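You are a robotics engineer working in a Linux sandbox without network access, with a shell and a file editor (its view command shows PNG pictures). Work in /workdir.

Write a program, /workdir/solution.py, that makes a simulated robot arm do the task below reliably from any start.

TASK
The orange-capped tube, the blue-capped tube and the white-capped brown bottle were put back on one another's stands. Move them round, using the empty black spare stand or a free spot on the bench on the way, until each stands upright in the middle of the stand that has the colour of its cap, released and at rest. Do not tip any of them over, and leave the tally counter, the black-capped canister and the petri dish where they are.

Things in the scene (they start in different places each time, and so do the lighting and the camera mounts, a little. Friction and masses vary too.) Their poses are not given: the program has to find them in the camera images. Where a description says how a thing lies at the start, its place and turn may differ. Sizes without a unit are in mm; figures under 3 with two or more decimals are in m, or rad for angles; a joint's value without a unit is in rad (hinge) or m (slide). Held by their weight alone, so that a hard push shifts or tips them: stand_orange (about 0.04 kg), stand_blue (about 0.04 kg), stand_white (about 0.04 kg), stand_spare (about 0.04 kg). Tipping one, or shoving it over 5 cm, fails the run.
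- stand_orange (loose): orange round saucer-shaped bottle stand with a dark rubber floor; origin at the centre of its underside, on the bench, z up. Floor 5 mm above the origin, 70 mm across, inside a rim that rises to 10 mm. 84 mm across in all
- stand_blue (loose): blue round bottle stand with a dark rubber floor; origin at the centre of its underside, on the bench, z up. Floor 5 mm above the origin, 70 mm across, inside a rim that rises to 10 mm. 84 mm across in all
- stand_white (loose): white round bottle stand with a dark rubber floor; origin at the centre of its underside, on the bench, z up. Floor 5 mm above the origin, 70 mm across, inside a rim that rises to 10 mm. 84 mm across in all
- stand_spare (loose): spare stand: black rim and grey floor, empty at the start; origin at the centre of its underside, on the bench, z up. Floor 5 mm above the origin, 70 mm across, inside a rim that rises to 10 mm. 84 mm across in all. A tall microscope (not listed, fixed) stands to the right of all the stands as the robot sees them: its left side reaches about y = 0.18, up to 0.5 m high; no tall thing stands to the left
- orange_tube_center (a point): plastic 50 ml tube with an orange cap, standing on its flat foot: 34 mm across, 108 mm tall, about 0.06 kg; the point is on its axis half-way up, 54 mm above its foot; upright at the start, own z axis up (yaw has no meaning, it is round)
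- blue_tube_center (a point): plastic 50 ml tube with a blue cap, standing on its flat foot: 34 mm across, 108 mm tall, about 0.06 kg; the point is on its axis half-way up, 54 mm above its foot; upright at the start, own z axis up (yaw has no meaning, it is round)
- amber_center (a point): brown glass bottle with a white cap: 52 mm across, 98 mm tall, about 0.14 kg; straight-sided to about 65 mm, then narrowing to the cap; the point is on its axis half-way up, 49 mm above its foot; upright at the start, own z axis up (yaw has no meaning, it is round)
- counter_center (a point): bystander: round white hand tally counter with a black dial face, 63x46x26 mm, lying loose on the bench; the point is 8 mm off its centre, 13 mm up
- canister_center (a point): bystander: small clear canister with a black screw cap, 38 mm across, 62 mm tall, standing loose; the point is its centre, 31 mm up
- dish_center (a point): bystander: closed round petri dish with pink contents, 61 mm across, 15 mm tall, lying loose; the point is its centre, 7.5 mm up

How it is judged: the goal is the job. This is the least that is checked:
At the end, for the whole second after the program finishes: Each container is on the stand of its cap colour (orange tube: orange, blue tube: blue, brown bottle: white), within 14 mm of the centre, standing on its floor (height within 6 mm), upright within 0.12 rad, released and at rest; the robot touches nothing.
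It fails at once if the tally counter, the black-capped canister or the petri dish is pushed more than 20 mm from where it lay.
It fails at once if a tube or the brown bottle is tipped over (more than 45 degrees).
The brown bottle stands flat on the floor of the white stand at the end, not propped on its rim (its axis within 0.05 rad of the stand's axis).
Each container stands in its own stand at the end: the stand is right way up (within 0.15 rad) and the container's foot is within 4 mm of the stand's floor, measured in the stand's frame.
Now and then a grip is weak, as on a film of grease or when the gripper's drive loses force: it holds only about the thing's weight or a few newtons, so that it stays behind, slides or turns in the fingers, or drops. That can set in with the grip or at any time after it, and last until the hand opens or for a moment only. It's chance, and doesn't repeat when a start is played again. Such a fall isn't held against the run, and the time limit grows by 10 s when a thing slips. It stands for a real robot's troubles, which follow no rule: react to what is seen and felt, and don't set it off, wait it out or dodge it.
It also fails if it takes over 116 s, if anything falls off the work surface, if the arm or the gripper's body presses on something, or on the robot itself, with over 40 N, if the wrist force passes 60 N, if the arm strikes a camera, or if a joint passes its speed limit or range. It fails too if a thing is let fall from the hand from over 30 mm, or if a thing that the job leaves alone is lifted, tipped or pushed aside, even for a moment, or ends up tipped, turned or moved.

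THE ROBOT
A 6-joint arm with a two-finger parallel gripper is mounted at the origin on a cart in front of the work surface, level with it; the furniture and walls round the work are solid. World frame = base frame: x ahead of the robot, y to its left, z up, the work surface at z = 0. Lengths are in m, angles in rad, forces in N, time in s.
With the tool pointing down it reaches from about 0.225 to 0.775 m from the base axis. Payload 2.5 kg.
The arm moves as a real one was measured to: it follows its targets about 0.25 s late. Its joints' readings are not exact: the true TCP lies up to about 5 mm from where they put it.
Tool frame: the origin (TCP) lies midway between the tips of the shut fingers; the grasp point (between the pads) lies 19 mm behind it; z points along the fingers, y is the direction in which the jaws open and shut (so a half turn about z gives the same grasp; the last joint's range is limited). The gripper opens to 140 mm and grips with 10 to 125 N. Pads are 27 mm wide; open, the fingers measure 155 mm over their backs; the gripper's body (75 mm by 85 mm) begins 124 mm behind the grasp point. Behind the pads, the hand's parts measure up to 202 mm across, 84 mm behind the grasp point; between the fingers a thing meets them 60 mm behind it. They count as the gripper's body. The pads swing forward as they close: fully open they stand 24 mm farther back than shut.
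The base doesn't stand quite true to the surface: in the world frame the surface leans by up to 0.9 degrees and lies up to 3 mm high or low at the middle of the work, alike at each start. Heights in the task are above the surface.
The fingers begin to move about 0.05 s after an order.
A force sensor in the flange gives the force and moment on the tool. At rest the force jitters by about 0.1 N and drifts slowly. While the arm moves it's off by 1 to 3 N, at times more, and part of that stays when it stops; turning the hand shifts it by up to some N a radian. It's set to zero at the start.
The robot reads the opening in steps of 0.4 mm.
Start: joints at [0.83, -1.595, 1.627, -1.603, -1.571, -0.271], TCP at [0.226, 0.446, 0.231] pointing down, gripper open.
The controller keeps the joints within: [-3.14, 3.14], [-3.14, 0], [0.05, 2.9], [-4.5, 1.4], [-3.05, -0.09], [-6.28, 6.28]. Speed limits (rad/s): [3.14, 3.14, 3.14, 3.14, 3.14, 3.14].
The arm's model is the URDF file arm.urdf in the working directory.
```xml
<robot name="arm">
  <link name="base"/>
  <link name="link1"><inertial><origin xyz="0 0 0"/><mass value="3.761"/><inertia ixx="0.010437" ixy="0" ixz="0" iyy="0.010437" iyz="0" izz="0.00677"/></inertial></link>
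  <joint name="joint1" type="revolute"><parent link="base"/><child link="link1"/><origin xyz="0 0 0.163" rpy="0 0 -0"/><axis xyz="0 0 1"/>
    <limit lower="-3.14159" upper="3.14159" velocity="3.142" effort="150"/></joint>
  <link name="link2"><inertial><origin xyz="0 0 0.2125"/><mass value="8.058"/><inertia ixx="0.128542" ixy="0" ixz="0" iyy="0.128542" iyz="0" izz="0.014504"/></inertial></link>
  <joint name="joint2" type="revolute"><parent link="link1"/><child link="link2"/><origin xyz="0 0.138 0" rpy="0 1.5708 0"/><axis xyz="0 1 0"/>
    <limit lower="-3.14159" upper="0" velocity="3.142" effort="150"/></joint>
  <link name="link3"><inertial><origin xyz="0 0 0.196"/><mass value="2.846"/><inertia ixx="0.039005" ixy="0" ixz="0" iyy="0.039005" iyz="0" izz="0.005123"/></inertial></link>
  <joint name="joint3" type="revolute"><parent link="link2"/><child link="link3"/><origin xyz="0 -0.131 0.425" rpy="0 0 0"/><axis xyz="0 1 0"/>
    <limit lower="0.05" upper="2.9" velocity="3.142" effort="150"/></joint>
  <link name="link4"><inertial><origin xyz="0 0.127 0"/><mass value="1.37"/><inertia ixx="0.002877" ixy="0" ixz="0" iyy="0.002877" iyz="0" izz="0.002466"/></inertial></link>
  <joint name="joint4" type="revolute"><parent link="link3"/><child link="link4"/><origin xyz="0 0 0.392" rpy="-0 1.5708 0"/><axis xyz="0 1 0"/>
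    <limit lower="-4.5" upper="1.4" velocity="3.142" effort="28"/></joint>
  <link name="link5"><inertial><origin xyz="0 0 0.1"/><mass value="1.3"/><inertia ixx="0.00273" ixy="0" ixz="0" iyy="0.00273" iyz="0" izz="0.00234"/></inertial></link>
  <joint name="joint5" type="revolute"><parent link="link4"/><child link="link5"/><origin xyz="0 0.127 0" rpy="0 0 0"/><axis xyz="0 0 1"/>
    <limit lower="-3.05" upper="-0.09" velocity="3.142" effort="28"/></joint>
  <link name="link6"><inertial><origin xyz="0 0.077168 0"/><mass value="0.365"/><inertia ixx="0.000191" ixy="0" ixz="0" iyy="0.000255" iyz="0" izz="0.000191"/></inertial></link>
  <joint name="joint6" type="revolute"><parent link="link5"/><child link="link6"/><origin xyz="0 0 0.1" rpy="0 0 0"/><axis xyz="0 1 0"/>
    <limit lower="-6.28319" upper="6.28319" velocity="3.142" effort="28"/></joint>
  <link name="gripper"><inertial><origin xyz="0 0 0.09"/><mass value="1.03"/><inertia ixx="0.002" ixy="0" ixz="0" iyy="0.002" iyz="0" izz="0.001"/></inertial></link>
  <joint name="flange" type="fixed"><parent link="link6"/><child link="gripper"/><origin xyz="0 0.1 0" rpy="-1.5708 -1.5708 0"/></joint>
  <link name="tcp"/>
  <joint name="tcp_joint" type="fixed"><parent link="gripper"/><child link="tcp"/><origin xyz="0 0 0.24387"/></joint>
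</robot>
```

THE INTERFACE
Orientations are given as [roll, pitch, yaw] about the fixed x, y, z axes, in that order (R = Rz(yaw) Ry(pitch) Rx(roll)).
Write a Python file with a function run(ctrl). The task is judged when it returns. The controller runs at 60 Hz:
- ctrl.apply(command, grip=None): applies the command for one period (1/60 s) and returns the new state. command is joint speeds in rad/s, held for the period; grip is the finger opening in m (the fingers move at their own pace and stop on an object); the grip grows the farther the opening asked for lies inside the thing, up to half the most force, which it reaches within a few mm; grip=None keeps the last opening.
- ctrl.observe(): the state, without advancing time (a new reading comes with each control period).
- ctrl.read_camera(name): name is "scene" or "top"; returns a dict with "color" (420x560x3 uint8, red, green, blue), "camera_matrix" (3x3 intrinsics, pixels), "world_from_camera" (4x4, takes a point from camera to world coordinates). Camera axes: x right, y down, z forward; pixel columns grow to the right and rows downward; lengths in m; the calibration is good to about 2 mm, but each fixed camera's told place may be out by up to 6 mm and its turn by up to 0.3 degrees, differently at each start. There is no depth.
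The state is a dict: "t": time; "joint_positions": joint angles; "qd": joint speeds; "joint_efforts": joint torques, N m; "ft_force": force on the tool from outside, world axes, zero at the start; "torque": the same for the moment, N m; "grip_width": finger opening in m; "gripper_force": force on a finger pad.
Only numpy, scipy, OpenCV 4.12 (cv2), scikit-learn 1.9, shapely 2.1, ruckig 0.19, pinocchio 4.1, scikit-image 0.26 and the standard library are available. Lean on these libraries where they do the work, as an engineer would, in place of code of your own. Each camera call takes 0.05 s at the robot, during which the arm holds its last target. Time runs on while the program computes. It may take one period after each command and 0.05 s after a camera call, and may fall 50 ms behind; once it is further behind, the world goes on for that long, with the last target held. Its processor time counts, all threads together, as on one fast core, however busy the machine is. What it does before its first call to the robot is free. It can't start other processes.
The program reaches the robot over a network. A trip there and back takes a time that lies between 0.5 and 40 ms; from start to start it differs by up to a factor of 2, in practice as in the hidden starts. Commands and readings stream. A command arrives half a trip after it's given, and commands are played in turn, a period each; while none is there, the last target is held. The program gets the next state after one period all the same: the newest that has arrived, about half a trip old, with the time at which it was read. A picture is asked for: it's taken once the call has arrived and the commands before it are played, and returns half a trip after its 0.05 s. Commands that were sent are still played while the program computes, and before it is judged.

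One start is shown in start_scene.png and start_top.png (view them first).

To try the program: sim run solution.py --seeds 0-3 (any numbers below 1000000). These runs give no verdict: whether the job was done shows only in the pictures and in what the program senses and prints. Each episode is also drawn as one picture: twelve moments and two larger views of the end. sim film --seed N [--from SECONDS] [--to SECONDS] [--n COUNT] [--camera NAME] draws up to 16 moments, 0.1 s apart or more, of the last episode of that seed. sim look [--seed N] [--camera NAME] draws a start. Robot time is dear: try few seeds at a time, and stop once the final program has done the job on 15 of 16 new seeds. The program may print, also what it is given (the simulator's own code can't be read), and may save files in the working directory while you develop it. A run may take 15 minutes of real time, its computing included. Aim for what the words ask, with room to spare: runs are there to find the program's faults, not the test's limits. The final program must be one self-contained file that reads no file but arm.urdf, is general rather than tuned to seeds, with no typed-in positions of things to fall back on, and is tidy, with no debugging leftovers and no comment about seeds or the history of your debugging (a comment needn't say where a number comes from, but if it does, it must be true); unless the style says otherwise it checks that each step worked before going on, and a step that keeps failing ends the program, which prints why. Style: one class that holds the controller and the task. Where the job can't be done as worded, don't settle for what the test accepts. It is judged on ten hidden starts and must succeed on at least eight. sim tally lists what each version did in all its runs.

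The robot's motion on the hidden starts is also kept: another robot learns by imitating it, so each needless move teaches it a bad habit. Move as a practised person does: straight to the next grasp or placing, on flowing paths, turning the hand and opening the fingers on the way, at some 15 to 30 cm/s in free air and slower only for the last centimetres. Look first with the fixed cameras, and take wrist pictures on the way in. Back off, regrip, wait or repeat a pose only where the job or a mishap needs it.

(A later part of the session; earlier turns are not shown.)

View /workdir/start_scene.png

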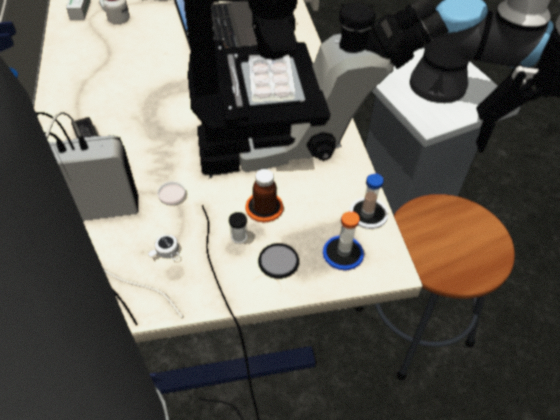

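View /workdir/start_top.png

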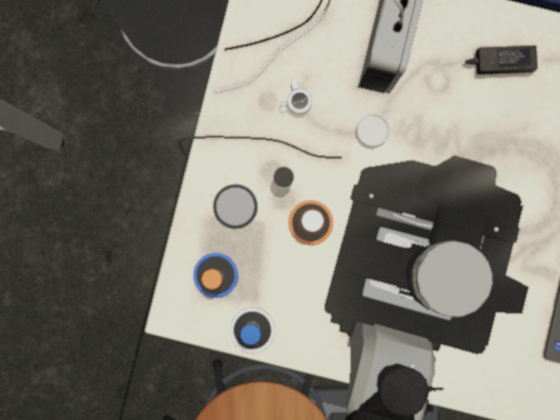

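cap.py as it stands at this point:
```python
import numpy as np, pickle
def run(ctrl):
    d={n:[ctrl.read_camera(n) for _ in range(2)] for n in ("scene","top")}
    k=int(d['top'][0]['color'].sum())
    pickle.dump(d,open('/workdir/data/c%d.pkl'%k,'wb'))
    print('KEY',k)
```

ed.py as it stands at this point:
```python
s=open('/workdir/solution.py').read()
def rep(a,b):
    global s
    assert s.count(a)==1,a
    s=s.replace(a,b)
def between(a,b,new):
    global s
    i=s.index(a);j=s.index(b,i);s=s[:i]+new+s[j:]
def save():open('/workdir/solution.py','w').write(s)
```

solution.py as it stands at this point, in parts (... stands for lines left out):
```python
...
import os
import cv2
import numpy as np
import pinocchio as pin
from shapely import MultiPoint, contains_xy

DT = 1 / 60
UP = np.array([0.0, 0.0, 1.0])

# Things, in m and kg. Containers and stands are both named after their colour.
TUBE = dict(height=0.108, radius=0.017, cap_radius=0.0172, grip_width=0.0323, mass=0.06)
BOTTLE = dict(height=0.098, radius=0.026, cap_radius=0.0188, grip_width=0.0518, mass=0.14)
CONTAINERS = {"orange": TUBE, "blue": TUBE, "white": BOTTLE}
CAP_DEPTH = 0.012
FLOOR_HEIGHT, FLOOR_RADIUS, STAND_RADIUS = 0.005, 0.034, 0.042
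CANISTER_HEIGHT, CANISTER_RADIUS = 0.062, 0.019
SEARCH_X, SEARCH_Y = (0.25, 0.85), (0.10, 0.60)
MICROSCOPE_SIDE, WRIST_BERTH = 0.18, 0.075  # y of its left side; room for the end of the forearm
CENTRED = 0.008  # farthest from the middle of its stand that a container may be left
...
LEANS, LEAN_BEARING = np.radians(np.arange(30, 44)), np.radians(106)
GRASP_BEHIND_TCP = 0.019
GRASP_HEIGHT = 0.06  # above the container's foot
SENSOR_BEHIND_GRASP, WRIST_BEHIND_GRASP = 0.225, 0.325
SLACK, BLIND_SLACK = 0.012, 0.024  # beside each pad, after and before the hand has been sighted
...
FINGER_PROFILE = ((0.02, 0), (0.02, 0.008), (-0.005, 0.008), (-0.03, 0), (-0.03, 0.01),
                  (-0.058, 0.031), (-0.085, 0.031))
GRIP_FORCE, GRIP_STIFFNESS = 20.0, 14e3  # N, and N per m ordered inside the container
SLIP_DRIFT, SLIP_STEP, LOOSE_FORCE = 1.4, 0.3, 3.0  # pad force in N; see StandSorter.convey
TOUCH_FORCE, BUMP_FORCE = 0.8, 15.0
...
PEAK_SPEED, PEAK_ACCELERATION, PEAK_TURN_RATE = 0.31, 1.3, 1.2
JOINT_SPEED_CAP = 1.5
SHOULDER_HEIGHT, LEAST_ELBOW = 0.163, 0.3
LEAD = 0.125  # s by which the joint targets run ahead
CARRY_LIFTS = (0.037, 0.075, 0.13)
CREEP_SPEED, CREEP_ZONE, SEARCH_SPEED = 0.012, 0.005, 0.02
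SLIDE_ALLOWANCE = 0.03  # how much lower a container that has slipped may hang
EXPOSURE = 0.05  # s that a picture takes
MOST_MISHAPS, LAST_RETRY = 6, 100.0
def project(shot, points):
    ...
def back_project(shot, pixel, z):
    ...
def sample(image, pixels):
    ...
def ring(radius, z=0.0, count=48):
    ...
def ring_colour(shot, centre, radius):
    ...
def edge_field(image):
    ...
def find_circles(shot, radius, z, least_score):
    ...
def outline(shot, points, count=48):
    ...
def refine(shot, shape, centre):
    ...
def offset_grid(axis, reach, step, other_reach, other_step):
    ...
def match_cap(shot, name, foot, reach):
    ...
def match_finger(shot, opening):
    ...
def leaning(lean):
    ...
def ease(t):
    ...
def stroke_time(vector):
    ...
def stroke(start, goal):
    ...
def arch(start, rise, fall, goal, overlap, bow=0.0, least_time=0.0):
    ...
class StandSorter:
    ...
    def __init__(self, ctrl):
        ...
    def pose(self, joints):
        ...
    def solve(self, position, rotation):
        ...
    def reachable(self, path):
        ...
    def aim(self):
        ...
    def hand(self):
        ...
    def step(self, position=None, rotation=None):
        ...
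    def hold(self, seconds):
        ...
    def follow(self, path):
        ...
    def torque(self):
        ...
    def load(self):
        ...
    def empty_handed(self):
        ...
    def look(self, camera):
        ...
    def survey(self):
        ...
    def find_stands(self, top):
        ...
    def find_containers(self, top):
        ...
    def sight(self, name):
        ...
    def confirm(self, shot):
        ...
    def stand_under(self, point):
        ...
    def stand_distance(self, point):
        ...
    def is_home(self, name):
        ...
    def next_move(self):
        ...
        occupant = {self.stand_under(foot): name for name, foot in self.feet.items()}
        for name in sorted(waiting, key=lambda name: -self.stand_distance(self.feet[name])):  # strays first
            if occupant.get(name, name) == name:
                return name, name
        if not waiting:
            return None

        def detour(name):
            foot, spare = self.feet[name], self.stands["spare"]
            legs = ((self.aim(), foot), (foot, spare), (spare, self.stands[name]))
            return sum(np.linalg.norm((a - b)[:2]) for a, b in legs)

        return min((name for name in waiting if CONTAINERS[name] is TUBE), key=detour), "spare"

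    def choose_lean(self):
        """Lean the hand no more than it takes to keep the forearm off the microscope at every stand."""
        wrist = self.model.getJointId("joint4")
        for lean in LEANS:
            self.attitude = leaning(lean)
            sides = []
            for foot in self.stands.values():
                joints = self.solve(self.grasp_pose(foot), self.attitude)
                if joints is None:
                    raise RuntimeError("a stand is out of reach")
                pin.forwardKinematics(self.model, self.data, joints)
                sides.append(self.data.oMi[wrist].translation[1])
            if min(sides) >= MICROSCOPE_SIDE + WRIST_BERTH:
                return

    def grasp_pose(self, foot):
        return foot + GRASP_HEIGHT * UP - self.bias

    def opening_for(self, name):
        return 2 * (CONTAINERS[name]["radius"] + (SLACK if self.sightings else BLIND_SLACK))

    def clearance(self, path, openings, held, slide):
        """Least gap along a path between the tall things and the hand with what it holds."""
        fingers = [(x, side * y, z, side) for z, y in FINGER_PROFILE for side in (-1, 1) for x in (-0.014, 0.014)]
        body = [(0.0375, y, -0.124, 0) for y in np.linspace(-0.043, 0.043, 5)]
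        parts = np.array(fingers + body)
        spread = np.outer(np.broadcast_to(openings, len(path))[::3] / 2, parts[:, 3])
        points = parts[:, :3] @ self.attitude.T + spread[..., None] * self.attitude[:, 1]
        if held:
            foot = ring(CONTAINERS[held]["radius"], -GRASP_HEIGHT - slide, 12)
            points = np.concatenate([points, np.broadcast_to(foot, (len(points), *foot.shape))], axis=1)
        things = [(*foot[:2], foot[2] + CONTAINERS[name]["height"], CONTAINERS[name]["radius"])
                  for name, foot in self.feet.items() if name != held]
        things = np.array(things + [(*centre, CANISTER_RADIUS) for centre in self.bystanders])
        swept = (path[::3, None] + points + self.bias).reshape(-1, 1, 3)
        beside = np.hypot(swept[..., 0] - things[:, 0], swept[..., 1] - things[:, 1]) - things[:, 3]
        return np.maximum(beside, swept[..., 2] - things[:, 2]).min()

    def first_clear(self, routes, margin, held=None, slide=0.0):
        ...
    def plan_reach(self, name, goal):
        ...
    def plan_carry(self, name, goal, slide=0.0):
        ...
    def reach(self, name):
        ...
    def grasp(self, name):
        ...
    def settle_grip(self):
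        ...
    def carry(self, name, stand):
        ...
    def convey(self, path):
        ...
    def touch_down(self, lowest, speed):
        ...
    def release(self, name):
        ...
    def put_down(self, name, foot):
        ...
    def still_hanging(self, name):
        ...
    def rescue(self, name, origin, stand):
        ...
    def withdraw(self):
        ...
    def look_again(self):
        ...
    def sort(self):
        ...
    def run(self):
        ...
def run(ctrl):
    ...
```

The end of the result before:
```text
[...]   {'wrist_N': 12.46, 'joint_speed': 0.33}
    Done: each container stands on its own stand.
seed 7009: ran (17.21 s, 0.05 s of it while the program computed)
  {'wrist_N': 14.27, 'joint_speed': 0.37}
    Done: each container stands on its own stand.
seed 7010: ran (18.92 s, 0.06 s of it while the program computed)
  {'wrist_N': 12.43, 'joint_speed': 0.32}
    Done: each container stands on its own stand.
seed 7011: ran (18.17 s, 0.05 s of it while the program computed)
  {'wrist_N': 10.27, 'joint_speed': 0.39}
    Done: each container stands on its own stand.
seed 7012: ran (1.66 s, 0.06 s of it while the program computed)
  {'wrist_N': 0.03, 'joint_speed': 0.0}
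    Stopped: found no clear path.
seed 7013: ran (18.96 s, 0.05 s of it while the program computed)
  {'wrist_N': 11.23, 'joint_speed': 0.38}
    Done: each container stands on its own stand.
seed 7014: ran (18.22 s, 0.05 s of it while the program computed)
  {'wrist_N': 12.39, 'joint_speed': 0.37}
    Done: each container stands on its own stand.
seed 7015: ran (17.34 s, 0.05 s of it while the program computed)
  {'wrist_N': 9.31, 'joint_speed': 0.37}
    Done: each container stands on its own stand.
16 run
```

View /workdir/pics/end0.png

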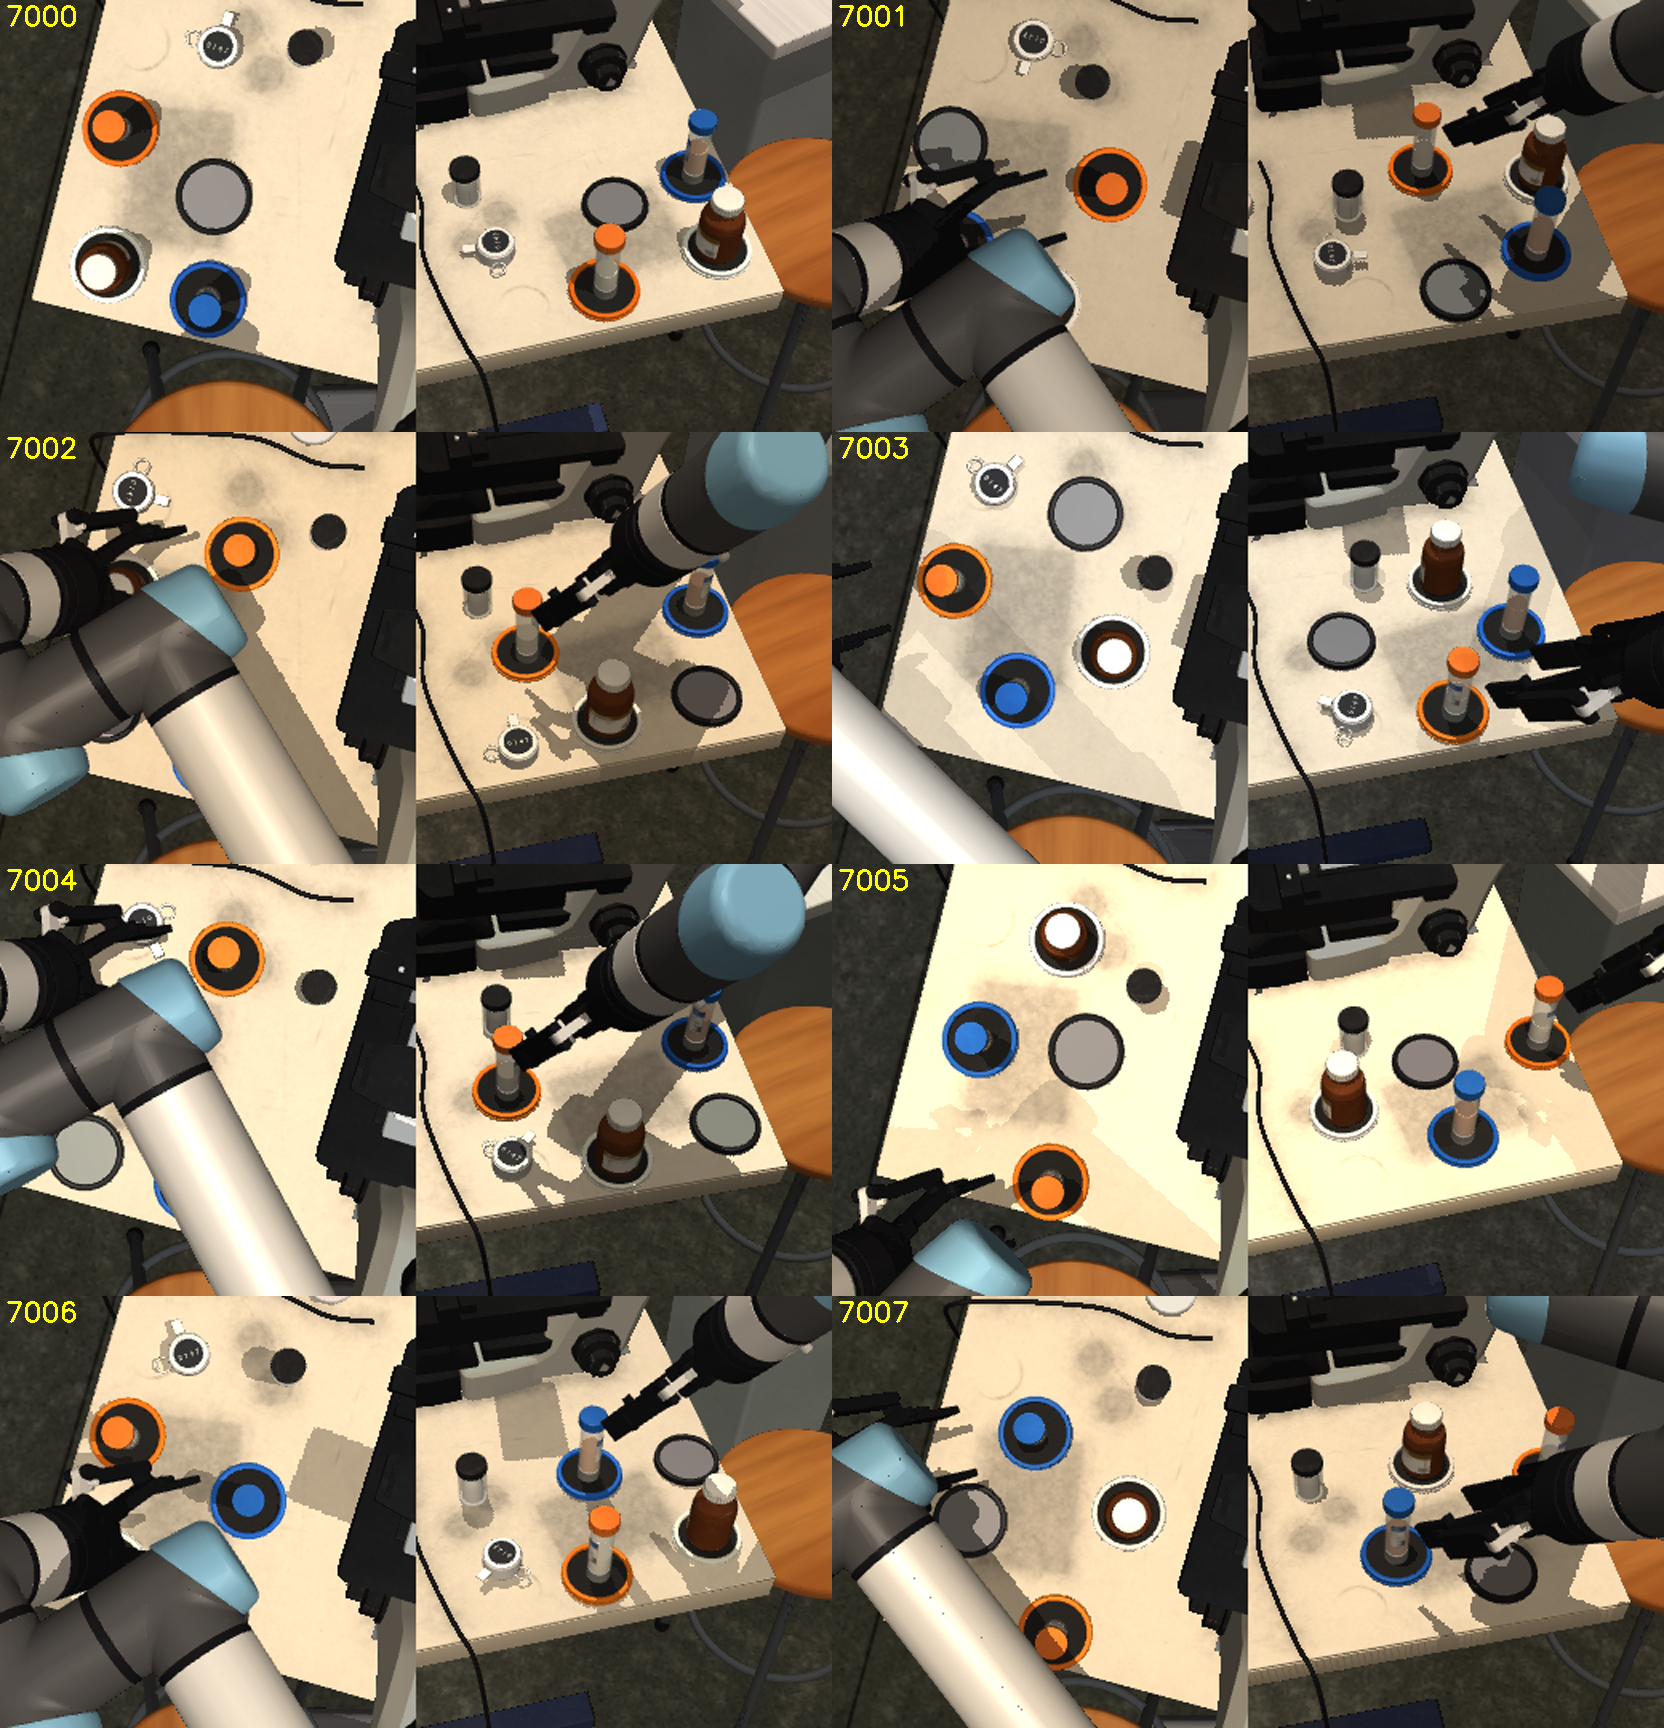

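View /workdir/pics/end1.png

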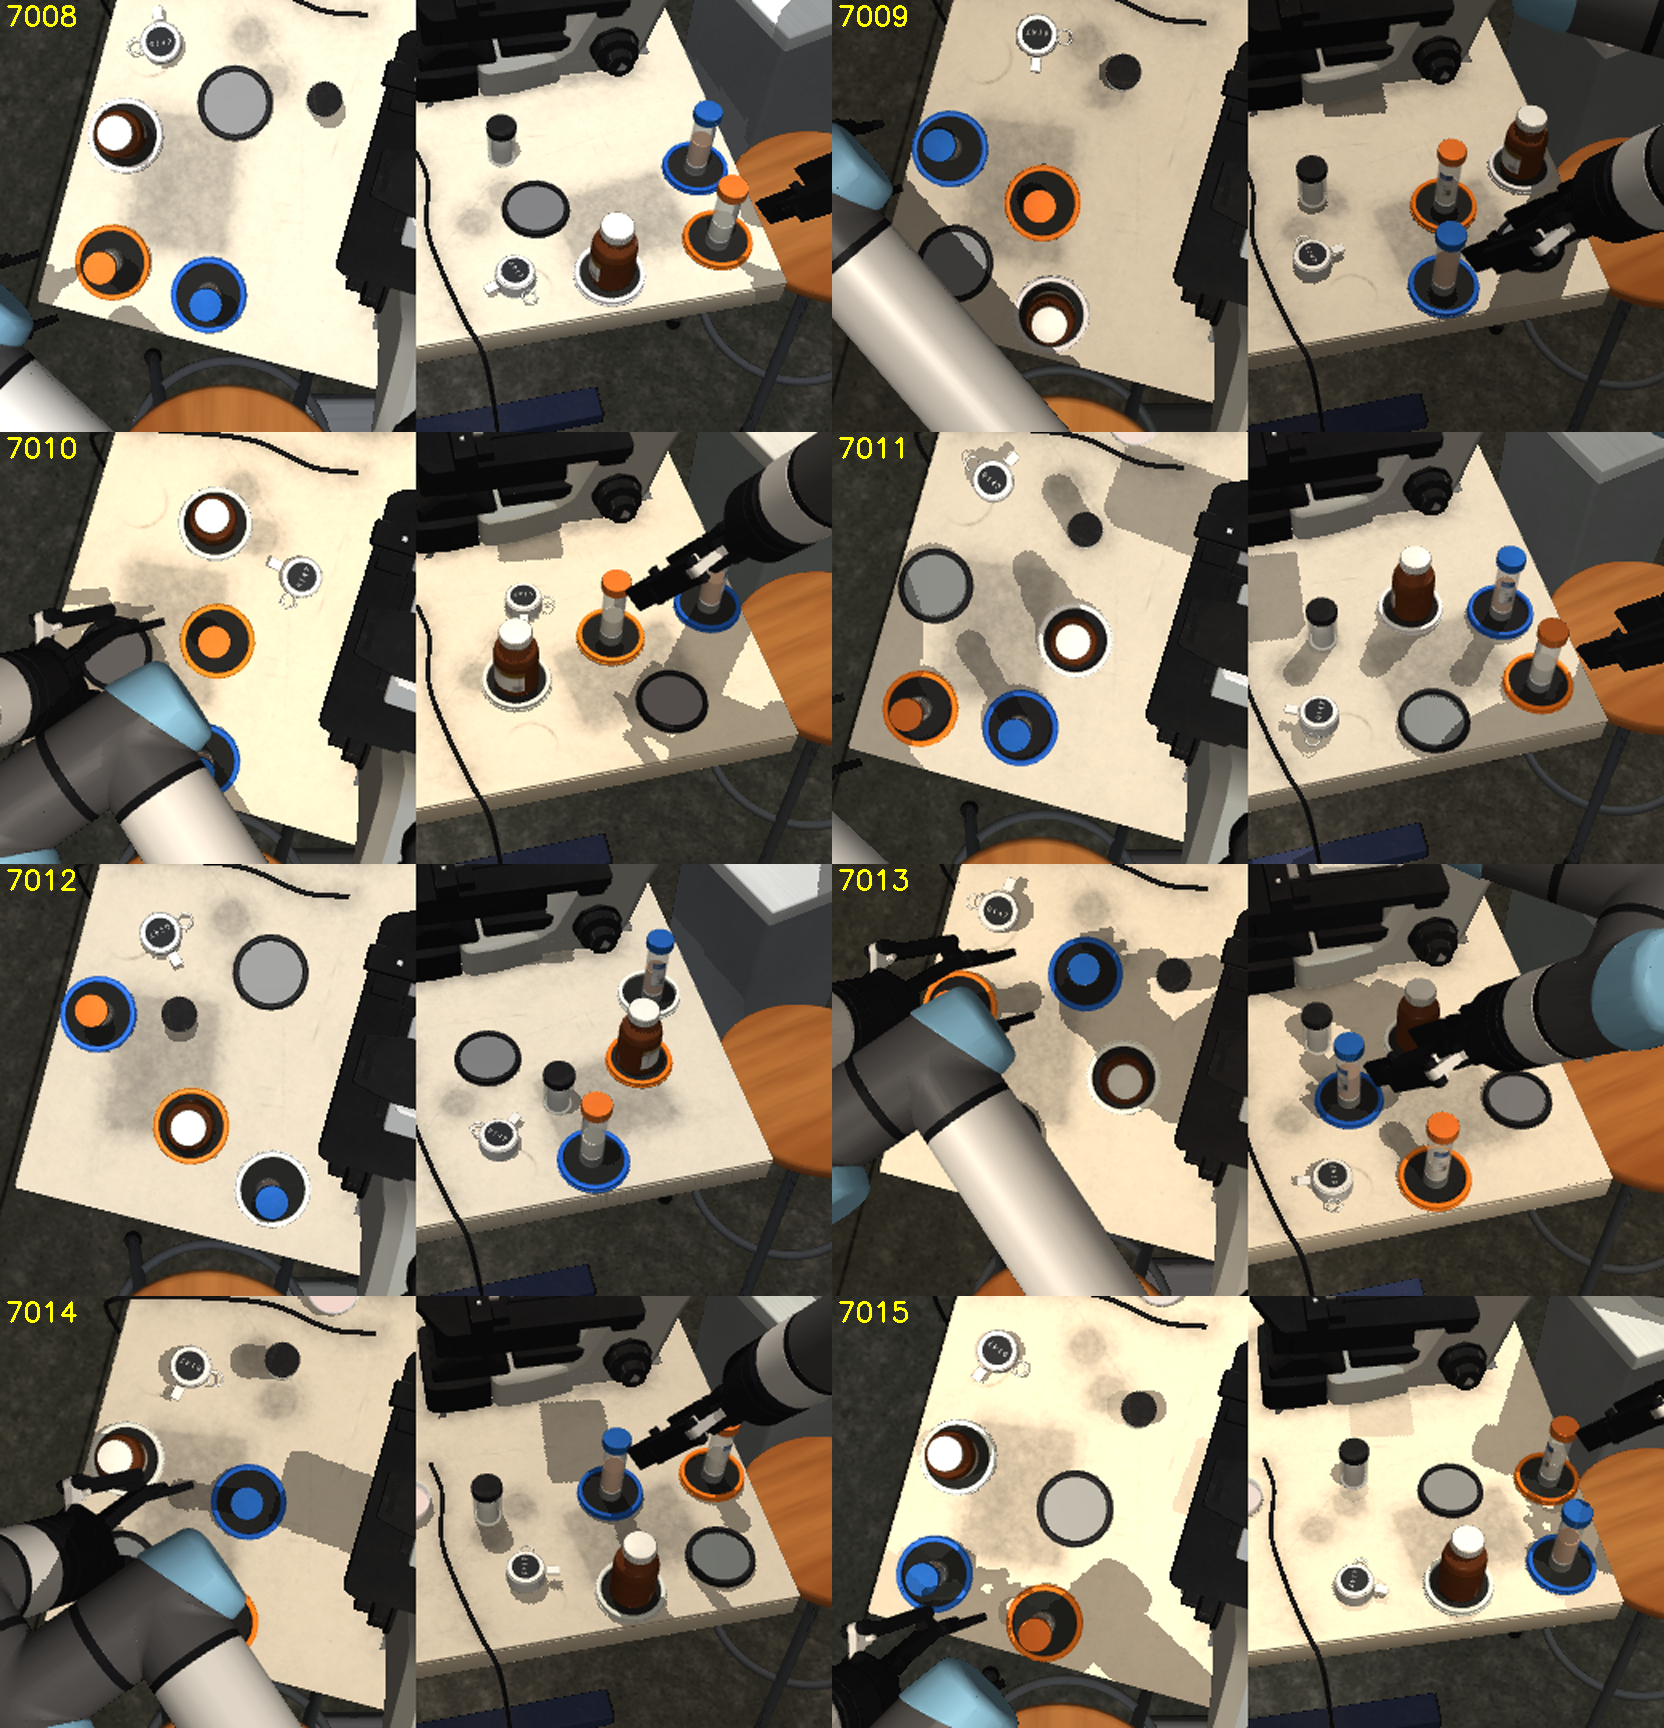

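```bash
cd /workdir; cp solution.py v_prev.py; sim run cap.py --seeds 7012 > cap.log; mv data/c*.pkl data/s7012.pkl; cat > fuzz.py <<'E'
import pickle,glob,numpy as np,solution as S,kin,sys
np.set_printoptions(precision=3,suppress=True)
class C:
    def __init__(s,d):s.d=d
    def observe(s):return dict(t=0,joint_positions=kin.Q0,grip_width=.14)
    def read_camera(s,n):return s.d[n][0]
def play(s,verbose=False):
    cs=[];s.choose_lean()
    while m:=s.next_move():
        g=s.grasp_pose(s.feet[m[0]])
        if verbose:print(m,g,'end gap',[round(s.clearance(g[None],o,None,0),4) for o in(.082,.058)])
        p,op,_=s.plan_reach(m[0],g);s.reference=kin.ik(g,s.attitude,s.reference);cs.append(s.clearance(p,op,None,0));s.sightings=[0];w=s.order=s.state['grip_width']=S.CONTAINERS[m[0]]['grip_width']
        g=s.grasp_pose(s.stands[m[1]]);p2=s.plan_carry(m[0],g);cs.append(s.clearance(p2,w,m[0],0));s.reference=kin.ik(g,s.attitude,s.reference);s.feet[m[0]]=s.stands[m[1]];s.order=s.opening_for(m[0])
    return cs
s=S.StandSorter(C(pickle.load(open('data/s7012.pkl','rb'))));s.survey();print(s.stands,s.bystanders)
try:print(np.array(play(s,True)))
except Exception as e:print(e,np.degrees(np.arccos(-s.attitude[2,2])))
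import itertools
lay=[]
for f in sorted(glob.glob('data/s*.pkl')):
    s=S.StandSorter(C(pickle.load(open(f,'rb'))));s.survey();lay.append((list(s.stands.values()),s.bystanders))
print('min spacing',np.sort([min(np.linalg.norm(a-b) for a,b in itertools.combinations(l,2)) for l,_ in lay])[:5])
rng=np.random.default_rng(0);out=[];where=[]
for l,by in lay:
    for _ in range(8):
        s=S.StandSorter(C(None));s.stands=dict(zip(('blue','orange','white','spare'),[l[i] for i in rng.permutation(4)]));s.bystanders=by
        s.feet={n:s.stands[k]+np.r_[rng.uniform(-.0035,.0035,2),0] for n,k in(('orange','blue'),('blue','white'),('white','orange'))}
        try:c=play(s);out.append(min(c));where.append(np.argmin(c))
        except RuntimeError as e:out.append(-1);where.append(-1)
out=np.array(out);print(len(out),'refused',(out==-1).sum(),'gap<3mm',((out>-1)&(out<.003)).sum(),'gap<6mm',((out>-1)&(out<.006)).sum(),np.array(where)[out<.004])
E
OMP_NUM_THREADS=1 python fuzz.py
```

```text
{'blue': array([0.591, 0.399, 0.005]), 'orange': array([0.469, 0.3  , 0.005]), 'white': array([0.399, 0.212, 0.005]), 'spare': array([0.635, 0.211, 0.005])} [array([0.589, 0.308, 0.062]), array([0.672, 0.327, 0.062])]
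('blue', 'spare') [0.397 0.216 0.065] end gap [np.float64(-0.0), np.float64(0.0113)]
found no clear path 40.99999999999995
min spacing [0.106 0.11  0.111 0.111 0.111]
848 refused 4 gap<3mm 1 gap<6mm 17 [-1  0 -1 -1 -1]
```

```bash
cd /workdir; python - <<'E'
from ed import *
rep("TUBE = dict(height=0.108, radius=0.017,","TUBE = dict(height=0.108, shoulder=0.096, radius=0.017,")
rep("BOTTLE = dict(height=0.098, radius=0.026,","BOTTLE = dict(height=0.098, shoulder=0.085, radius=0.026,")
rep('''        things = [(*foot[:2], foot[2] + CONTAINERS[name]["height"], CONTAINERS[name]["radius"])
                  for name, foot in self.feet.items() if name != held]
''','''        things = [(*foot[:2], foot[2] + CONTAINERS[name][top], CONTAINERS[name][radius])
                  for name, foot in self.feet.items() if name != held
                  for top, radius in (("shoulder", "radius"), ("height", "cap_radius"))]
''')
between("        def detour(name):","    def choose_lean",'''        def drawbacks(name):
            foot, spare = self.feet[name], self.stands["spare"]
            cramped = self.clearance(self.grasp_pose(foot)[None], self.opening_for(name)) < SLACK
            legs = ((self.aim(), foot), (foot, spare), (spare, self.stands[name]))
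            return cramped, sum(np.linalg.norm((a - b)[:2]) for a, b in legs)

        return min((name for name in waiting if CONTAINERS[name] is TUBE), key=drawbacks), "spare"

''')
rep("def clearance(self, path, openings, held, slide):","def clearance(self, path, openings, held=None, slide=0.0):")
save()
E
awk 'length>120' solution.py; OMP_NUM_THREADS=1 python fuzz.py
```

```text
{'blue': array([0.591, 0.399, 0.005]), 'orange': array([0.469, 0.3  , 0.005]), 'white': array([0.399, 0.212, 0.005]), 'spare': array([0.635, 0.211, 0.005])} [array([0.589, 0.308, 0.062]), array([0.672, 0.327, 0.062])]
('orange', 'spare') [0.592 0.395 0.065] end gap [np.float64(0.0239), np.float64(0.0119)]
('blue', 'blue') [0.397 0.216 0.065] end gap [np.float64(0.0072), np.float64(0.0113)]
('white', 'white') [0.472 0.299 0.065] end gap [np.float64(0.0151), np.float64(0.0031)]
('orange', 'orange') [0.635 0.211 0.065] end gap [np.float64(0.0239), np.float64(0.0119)]
[0.021 0.018 0.011 0.018 0.011 0.058 0.012 0.028]
min spacing [0.106 0.11  0.111 0.111 0.111]
848 refused 0 gap<3mm 0 gap<6mm 10 []
```

```bash
cd /workdir; sim run solution.py --seeds 7012 | grep -v drawn; sim run solution.py --seeds 9000-9015 | tee fin.log | grep -v -e printed: -e 'drawn,' | sed 's/peaks (.*): //'; python - <<'E'
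import re,cv2,numpy as np
f=re.findall(r'picture: (\S+)',open('fin.log').read())
for part in range(2):
    ims=[]
    for p in f[8*part:8*part+8]:
        im=cv2.imread(p);a=np.hstack([im[830:1100,140:400],im[790:1060,830:1090]]);a=cv2.resize(a,None,fx=1.6,fy=1.6,interpolation=cv2.INTER_CUBIC);cv2.putText(a,p[-8:-4],(5,25),0,.9,(0,255,255),2);ims.append(a)
    cv2.imwrite(f'pics/end{part}.png',np.vstack([np.hstack(ims[i:i+2]) for i in range(0,8,2)]))
E
sim tally solution.py
```

View /workdir/pics/end0.png

View /workdir/pics/end1.png

```text
seed 7012: ran (21.27 s, 0.06 s of it while the program computed)
  peaks (forces smoothed over 0.04 s; joint_speed as a share of its limit): {'wrist_N': 10.96, 'joint_speed': 0.43}
  printed:
    Done: each container stands on its own stand.
1 run
seed 9000: ran (19.03 s, 0.06 s of it while the program computed)
  {'wrist_N': 11.92, 'joint_speed': 0.36}
    Done: each container stands on its own stand.
seed 9001: ran (20.78 s, 0.06 s of it while the program computed)
  {'wrist_N': 12.55, 'joint_speed': 0.35}
    Done: each container stands on its own stand.
seed 9002: ran (18.64 s, 0.07 s of it while the program computed)
  {'wrist_N': 10.34, 'joint_speed': 0.36}
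    Done: each container stands on its own stand.
seed 9003: ran (18.57 s, 0.05 s of it while the program computed)
  {'wrist_N': 14.6, 'joint_speed': 0.33}
    Done: each container stands on its own stand.
seed 9004: ran (18.28 s, 0.06 s of it while the program computed)
  {'wrist_N': 12.51, 'joint_speed': 0.35}
    Done: each container stands on its own stand.
seed 9005: ran (18.51 s, 0.05 s of it while the program computed)
  {'wrist_N': 13.04, 'joint_speed': 0.35}
    Done: each container stands on its own stand.
seed 9006: ran (20.14 s, 0.05 s of it while the program computed)
  {'wrist_N': 11.7, 'joint_speed': 0.43}
    Done: each container stands on its own stand.
seed 9007: ran (19.66 s, 0.05 s of it while the program computed)
  {'wrist_N': 8.06, 'joint_speed': 0.36}
    Done: each container stands on its own stand.
seed 9008: ran (17.96 s)
  {'wrist_N': 13.19, 'joint_speed': 0.36}
    Done: each container stands on its own stand.
seed 9009: ran (20.17 s, 0.06 s of it while the program computed)
  {'wrist_N': 12.64, 'joint_speed': 0.33}
    Done: each container stands on its own stand.
seed 9010: ran (20.92 s, 0.05 s of it while the program computed)
  {'wrist_N': 13.0, 'joint_speed': 0.34}
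    8.8 s: the blue-capped container slipped
    Done: each container stands on its own stand.
seed 9011: ran (18.41 s, 0.05 s of it while the program computed)
  {'wrist_N': 12.42, 'joint_speed': 0.35}
    Done: each container stands on its own stand.
seed 9012: ran (19.07 s)
  {'wrist_N': 12.38, 'joint_speed': 0.36}
    Done: each container stands on its own stand.
seed 9013: ran (20.11 s, 0.05 s of it while the program computed)
  {'wrist_N': 13.1, 'joint_speed': 0.41}
    Done: each container stands on its own stand.
seed 9014: ran (19.87 s, 0.05 s of it while the program computed)
  {'wrist_N': 13.76, 'joint_speed': 0.38}
    Done: each container stands on its own stand.
seed 9015: ran (19.39 s, 0.05 s of it while the program computed)
  {'wrist_N': 13.17, 'joint_speed': 0.4}
    Done: each container stands on its own stand.
16 run
versions 1-8: 127 runs
version 9, dbg.py: 12 runs, on seeds 11-22; peak wrist force 14 N, highest fall 0 mm, largest shift of a thing to be left alone 0 mm
version 10, dbg.py: 6 runs, on seeds 5,9,12,17-18,23; peak wrist force 13 N, highest fall 0 mm, largest shift of a thing to be left alone 0 mm
version 11, dbg.py: 2 runs, on seeds 30-31; peak wrist force 20 N, highest fall 9 mm, largest shift of a thing to be left alone 0 mm
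version 12, dbg.py: 2 runs, on seeds 32-33; peak wrist force 14 N, highest fall 13 mm, largest shift of a thing to be left alone 0 mm
version 13, dbg.py: 2 runs, on seeds 34-35; peak wrist force 12 N, highest fall 6 mm, largest shift of a thing to be left alone 0 mm
version 14, dbg.py: 8 runs, on seeds 100,102,107,124,137,148,160,179; peak wrist force 14 N, highest fall 0 mm, largest shift of a thing to be left alone 0 mm
version 15, dbg.py: 1 runs, on seeds 32; peak wrist force 15 N, highest fall 6 mm, largest shift of a thing to be left alone 0 mm
version 16, dbg.py: 1 runs, on seeds 36; peak wrist force 18 N, highest fall 7 mm, largest shift of a thing to be left alone 0 mm
version 17, dbg.py: 1 runs, on seeds 37; peak wrist force 10 N, highest fall 13 mm, largest shift of a thing to be left alone 0 mm
version 18, solution.py: 16 runs, on seeds 5000-5015; peak wrist force 14 N, highest fall 0 mm, largest shift of a thing to be left alone 0 mm
version 19, solution.py: 17 runs, on seeds 5007,7000-7015; peak wrist force 14 N, highest fall 0 mm, largest shift of a thing to be left alone 0 mm
version 20, solution.py as it stands: 17 runs, on seeds 7012,9000-9015; peak wrist force 15 N, highest fall 0 mm, largest shift of a thing to be left alone 0 mm
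```

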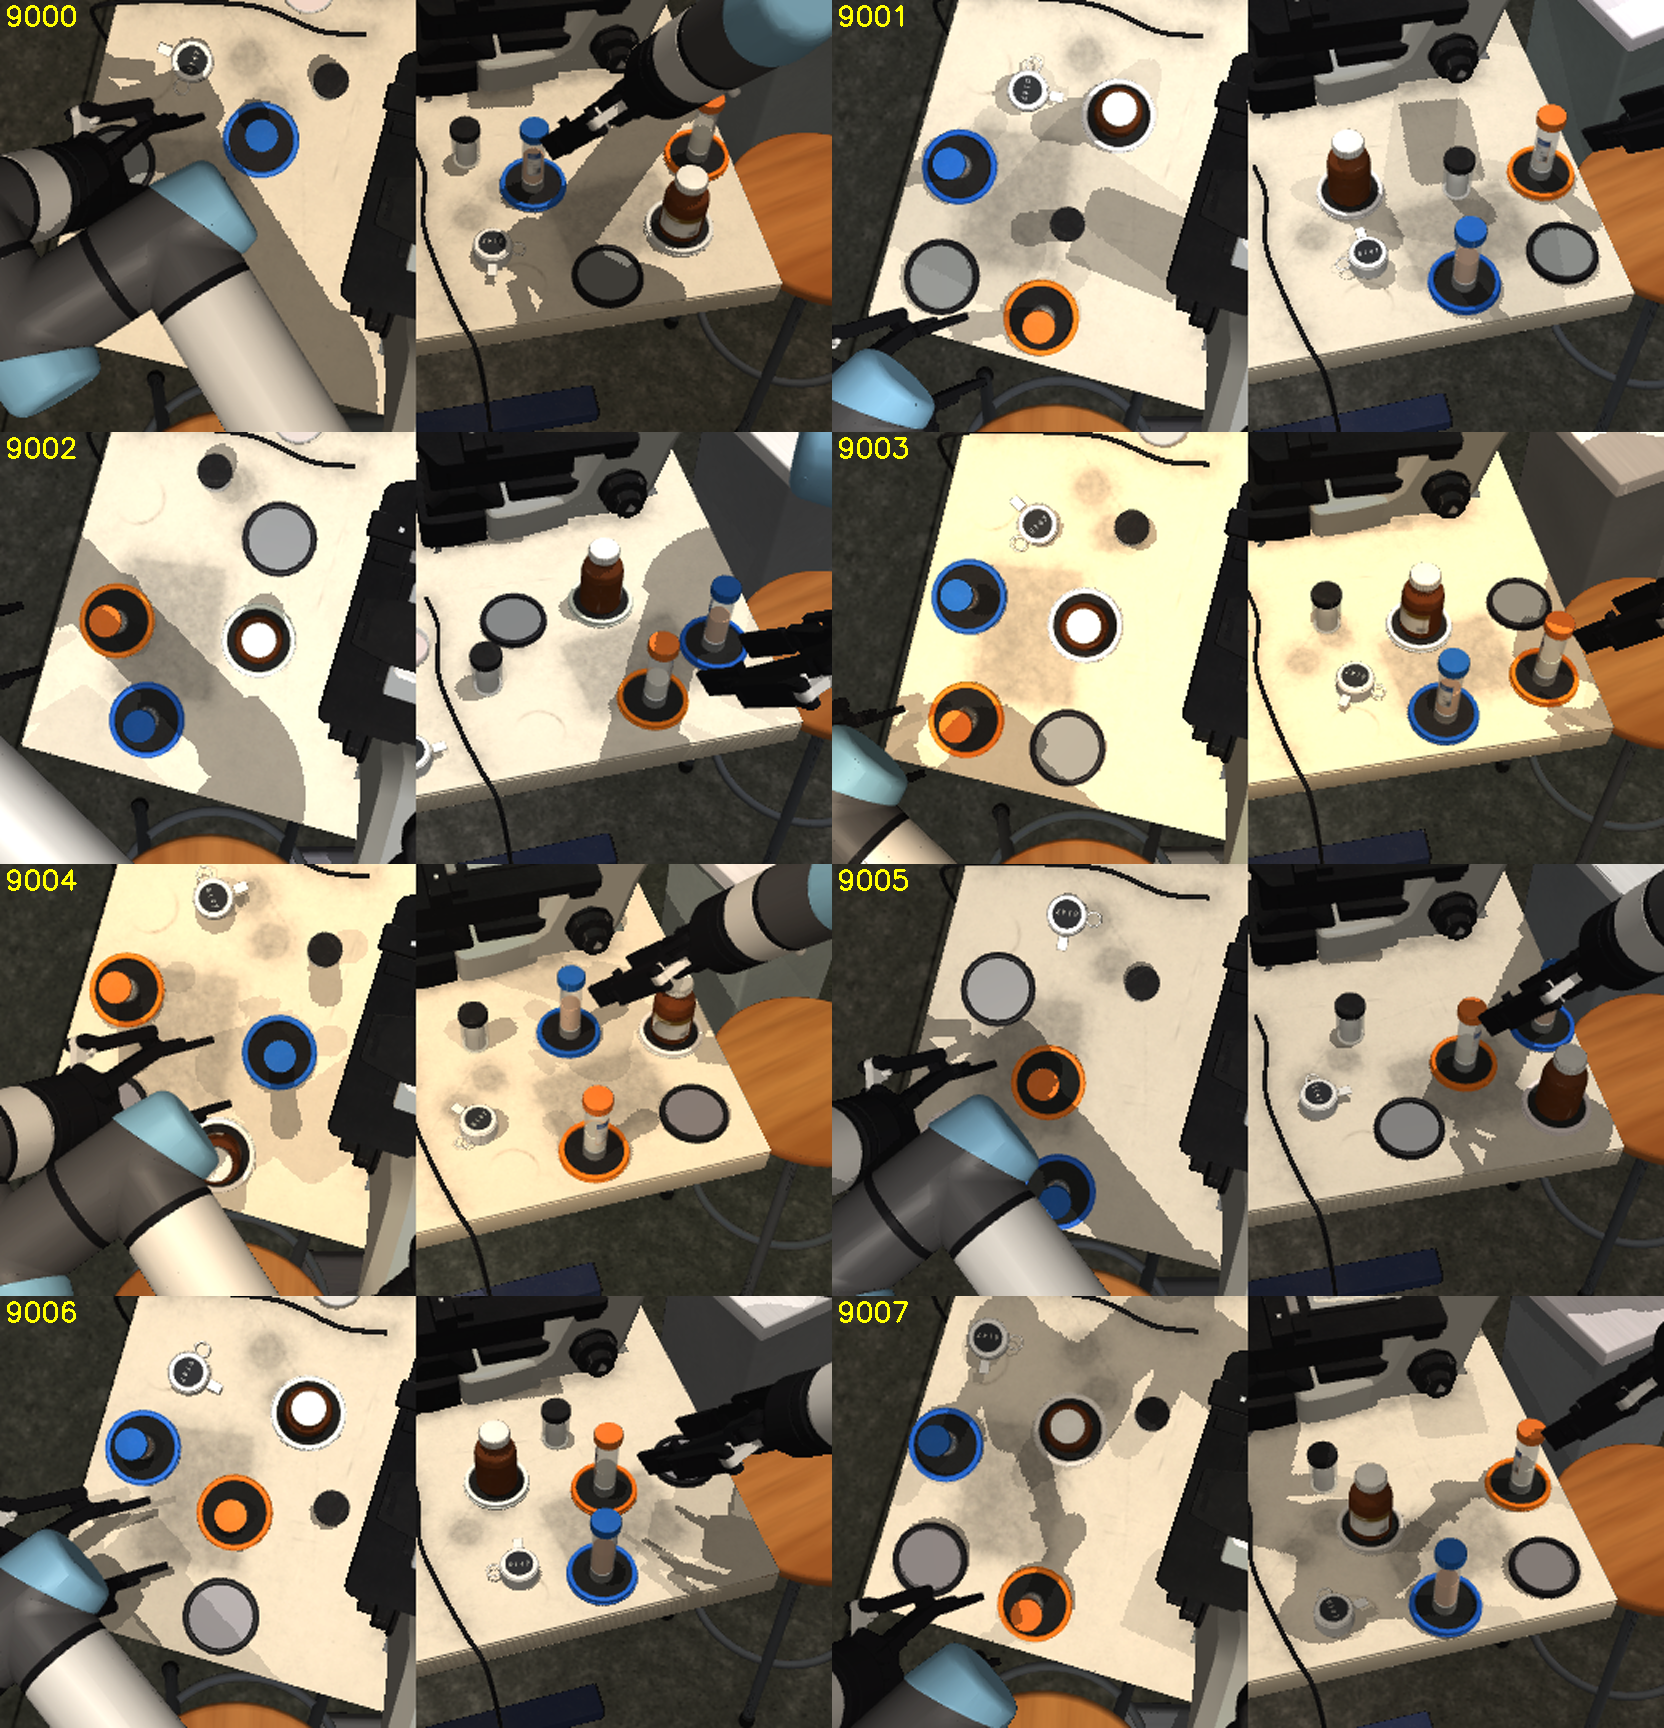

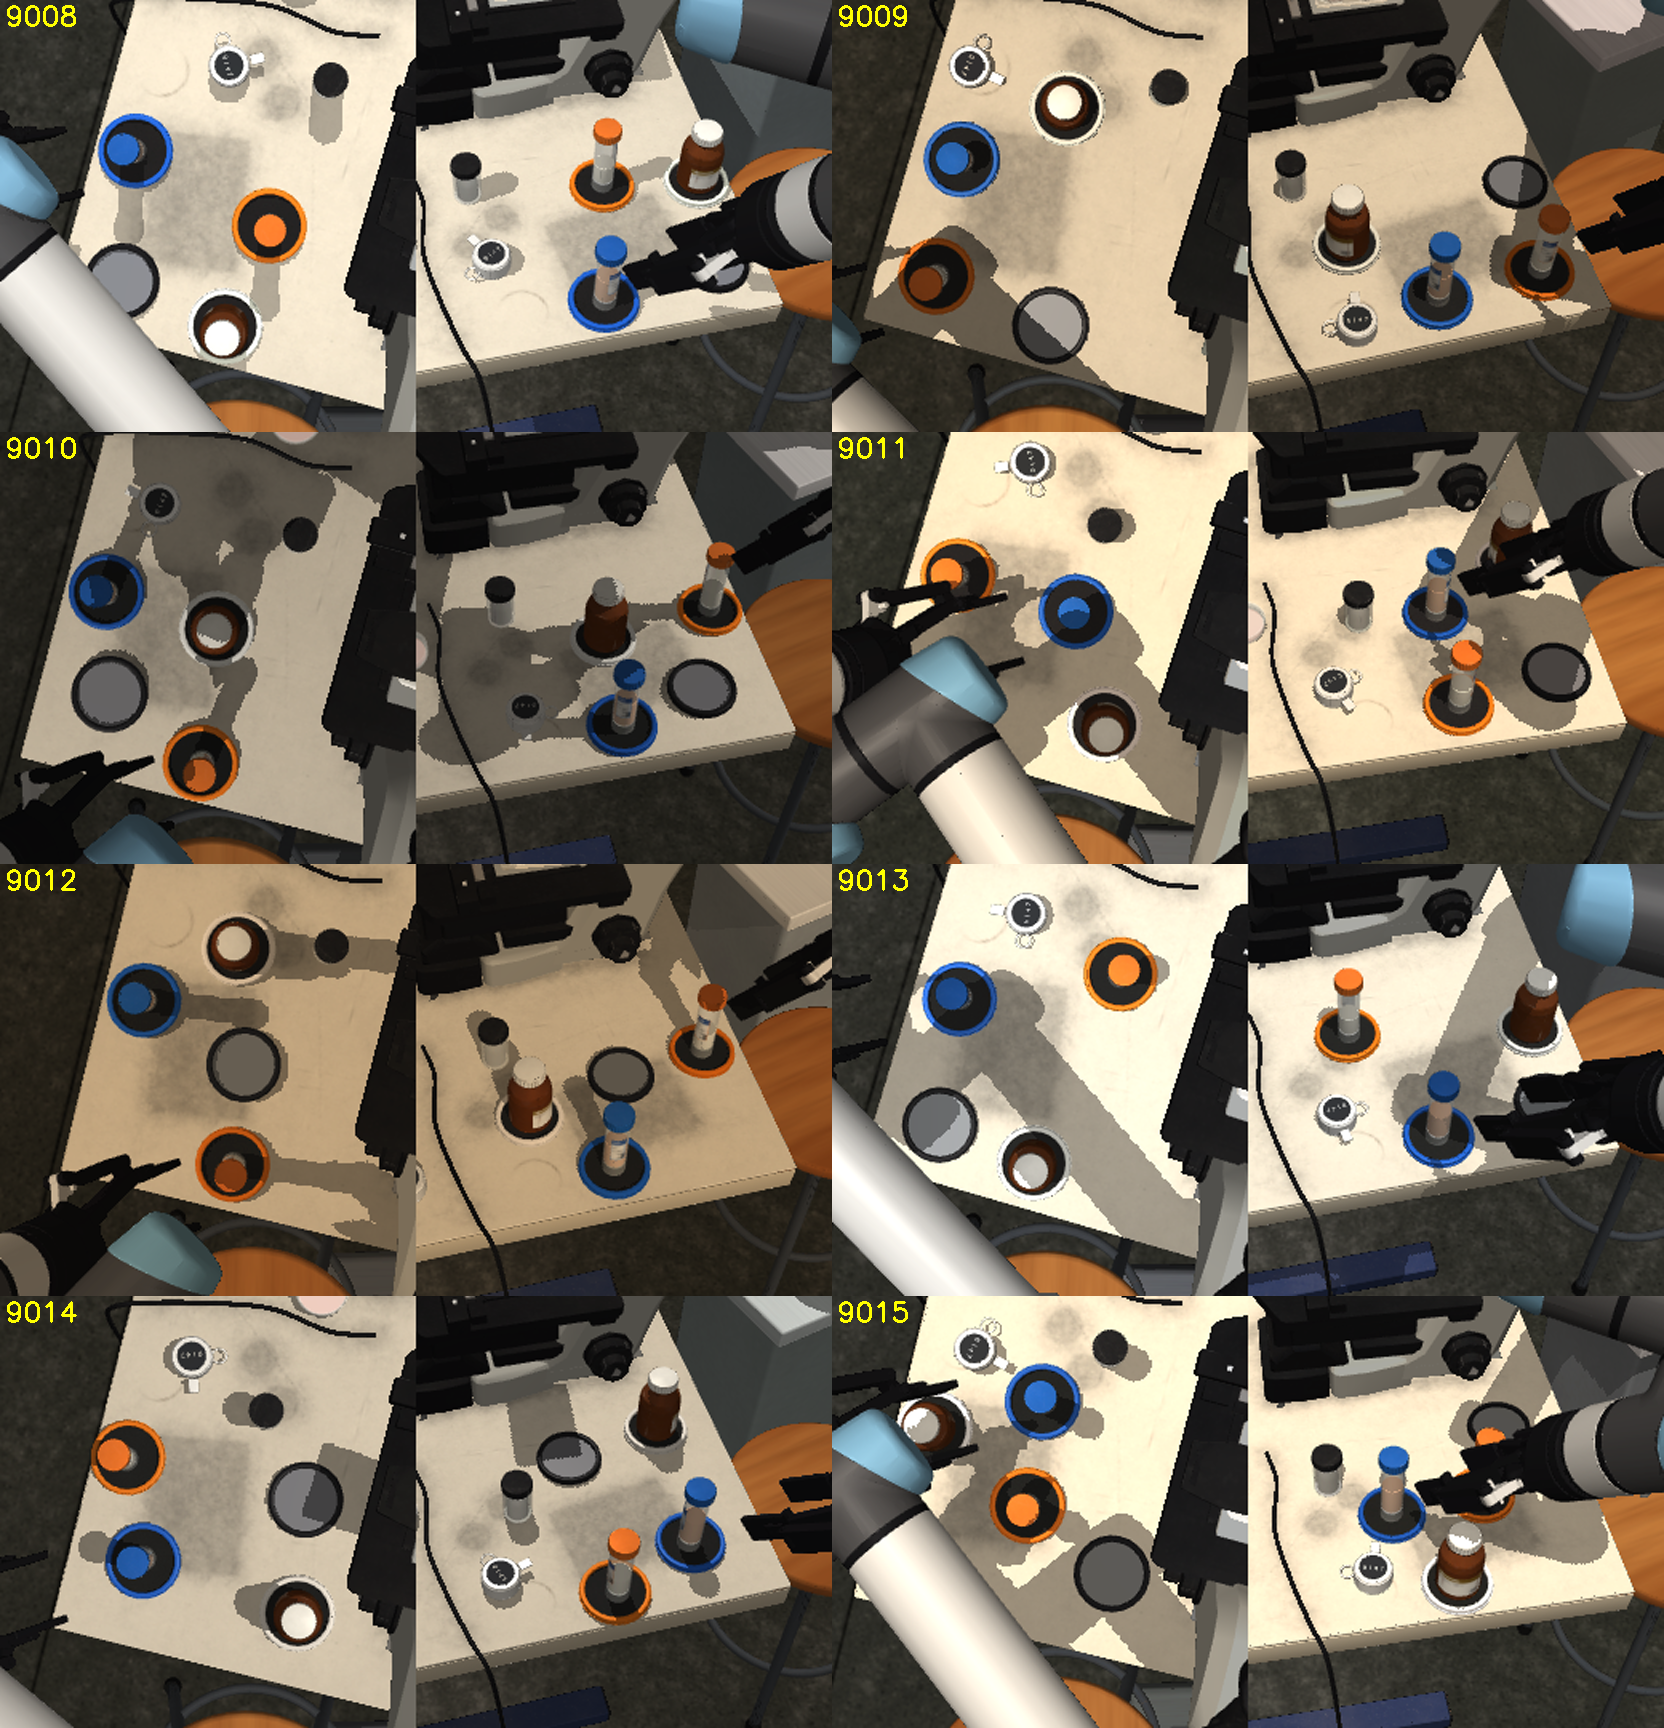

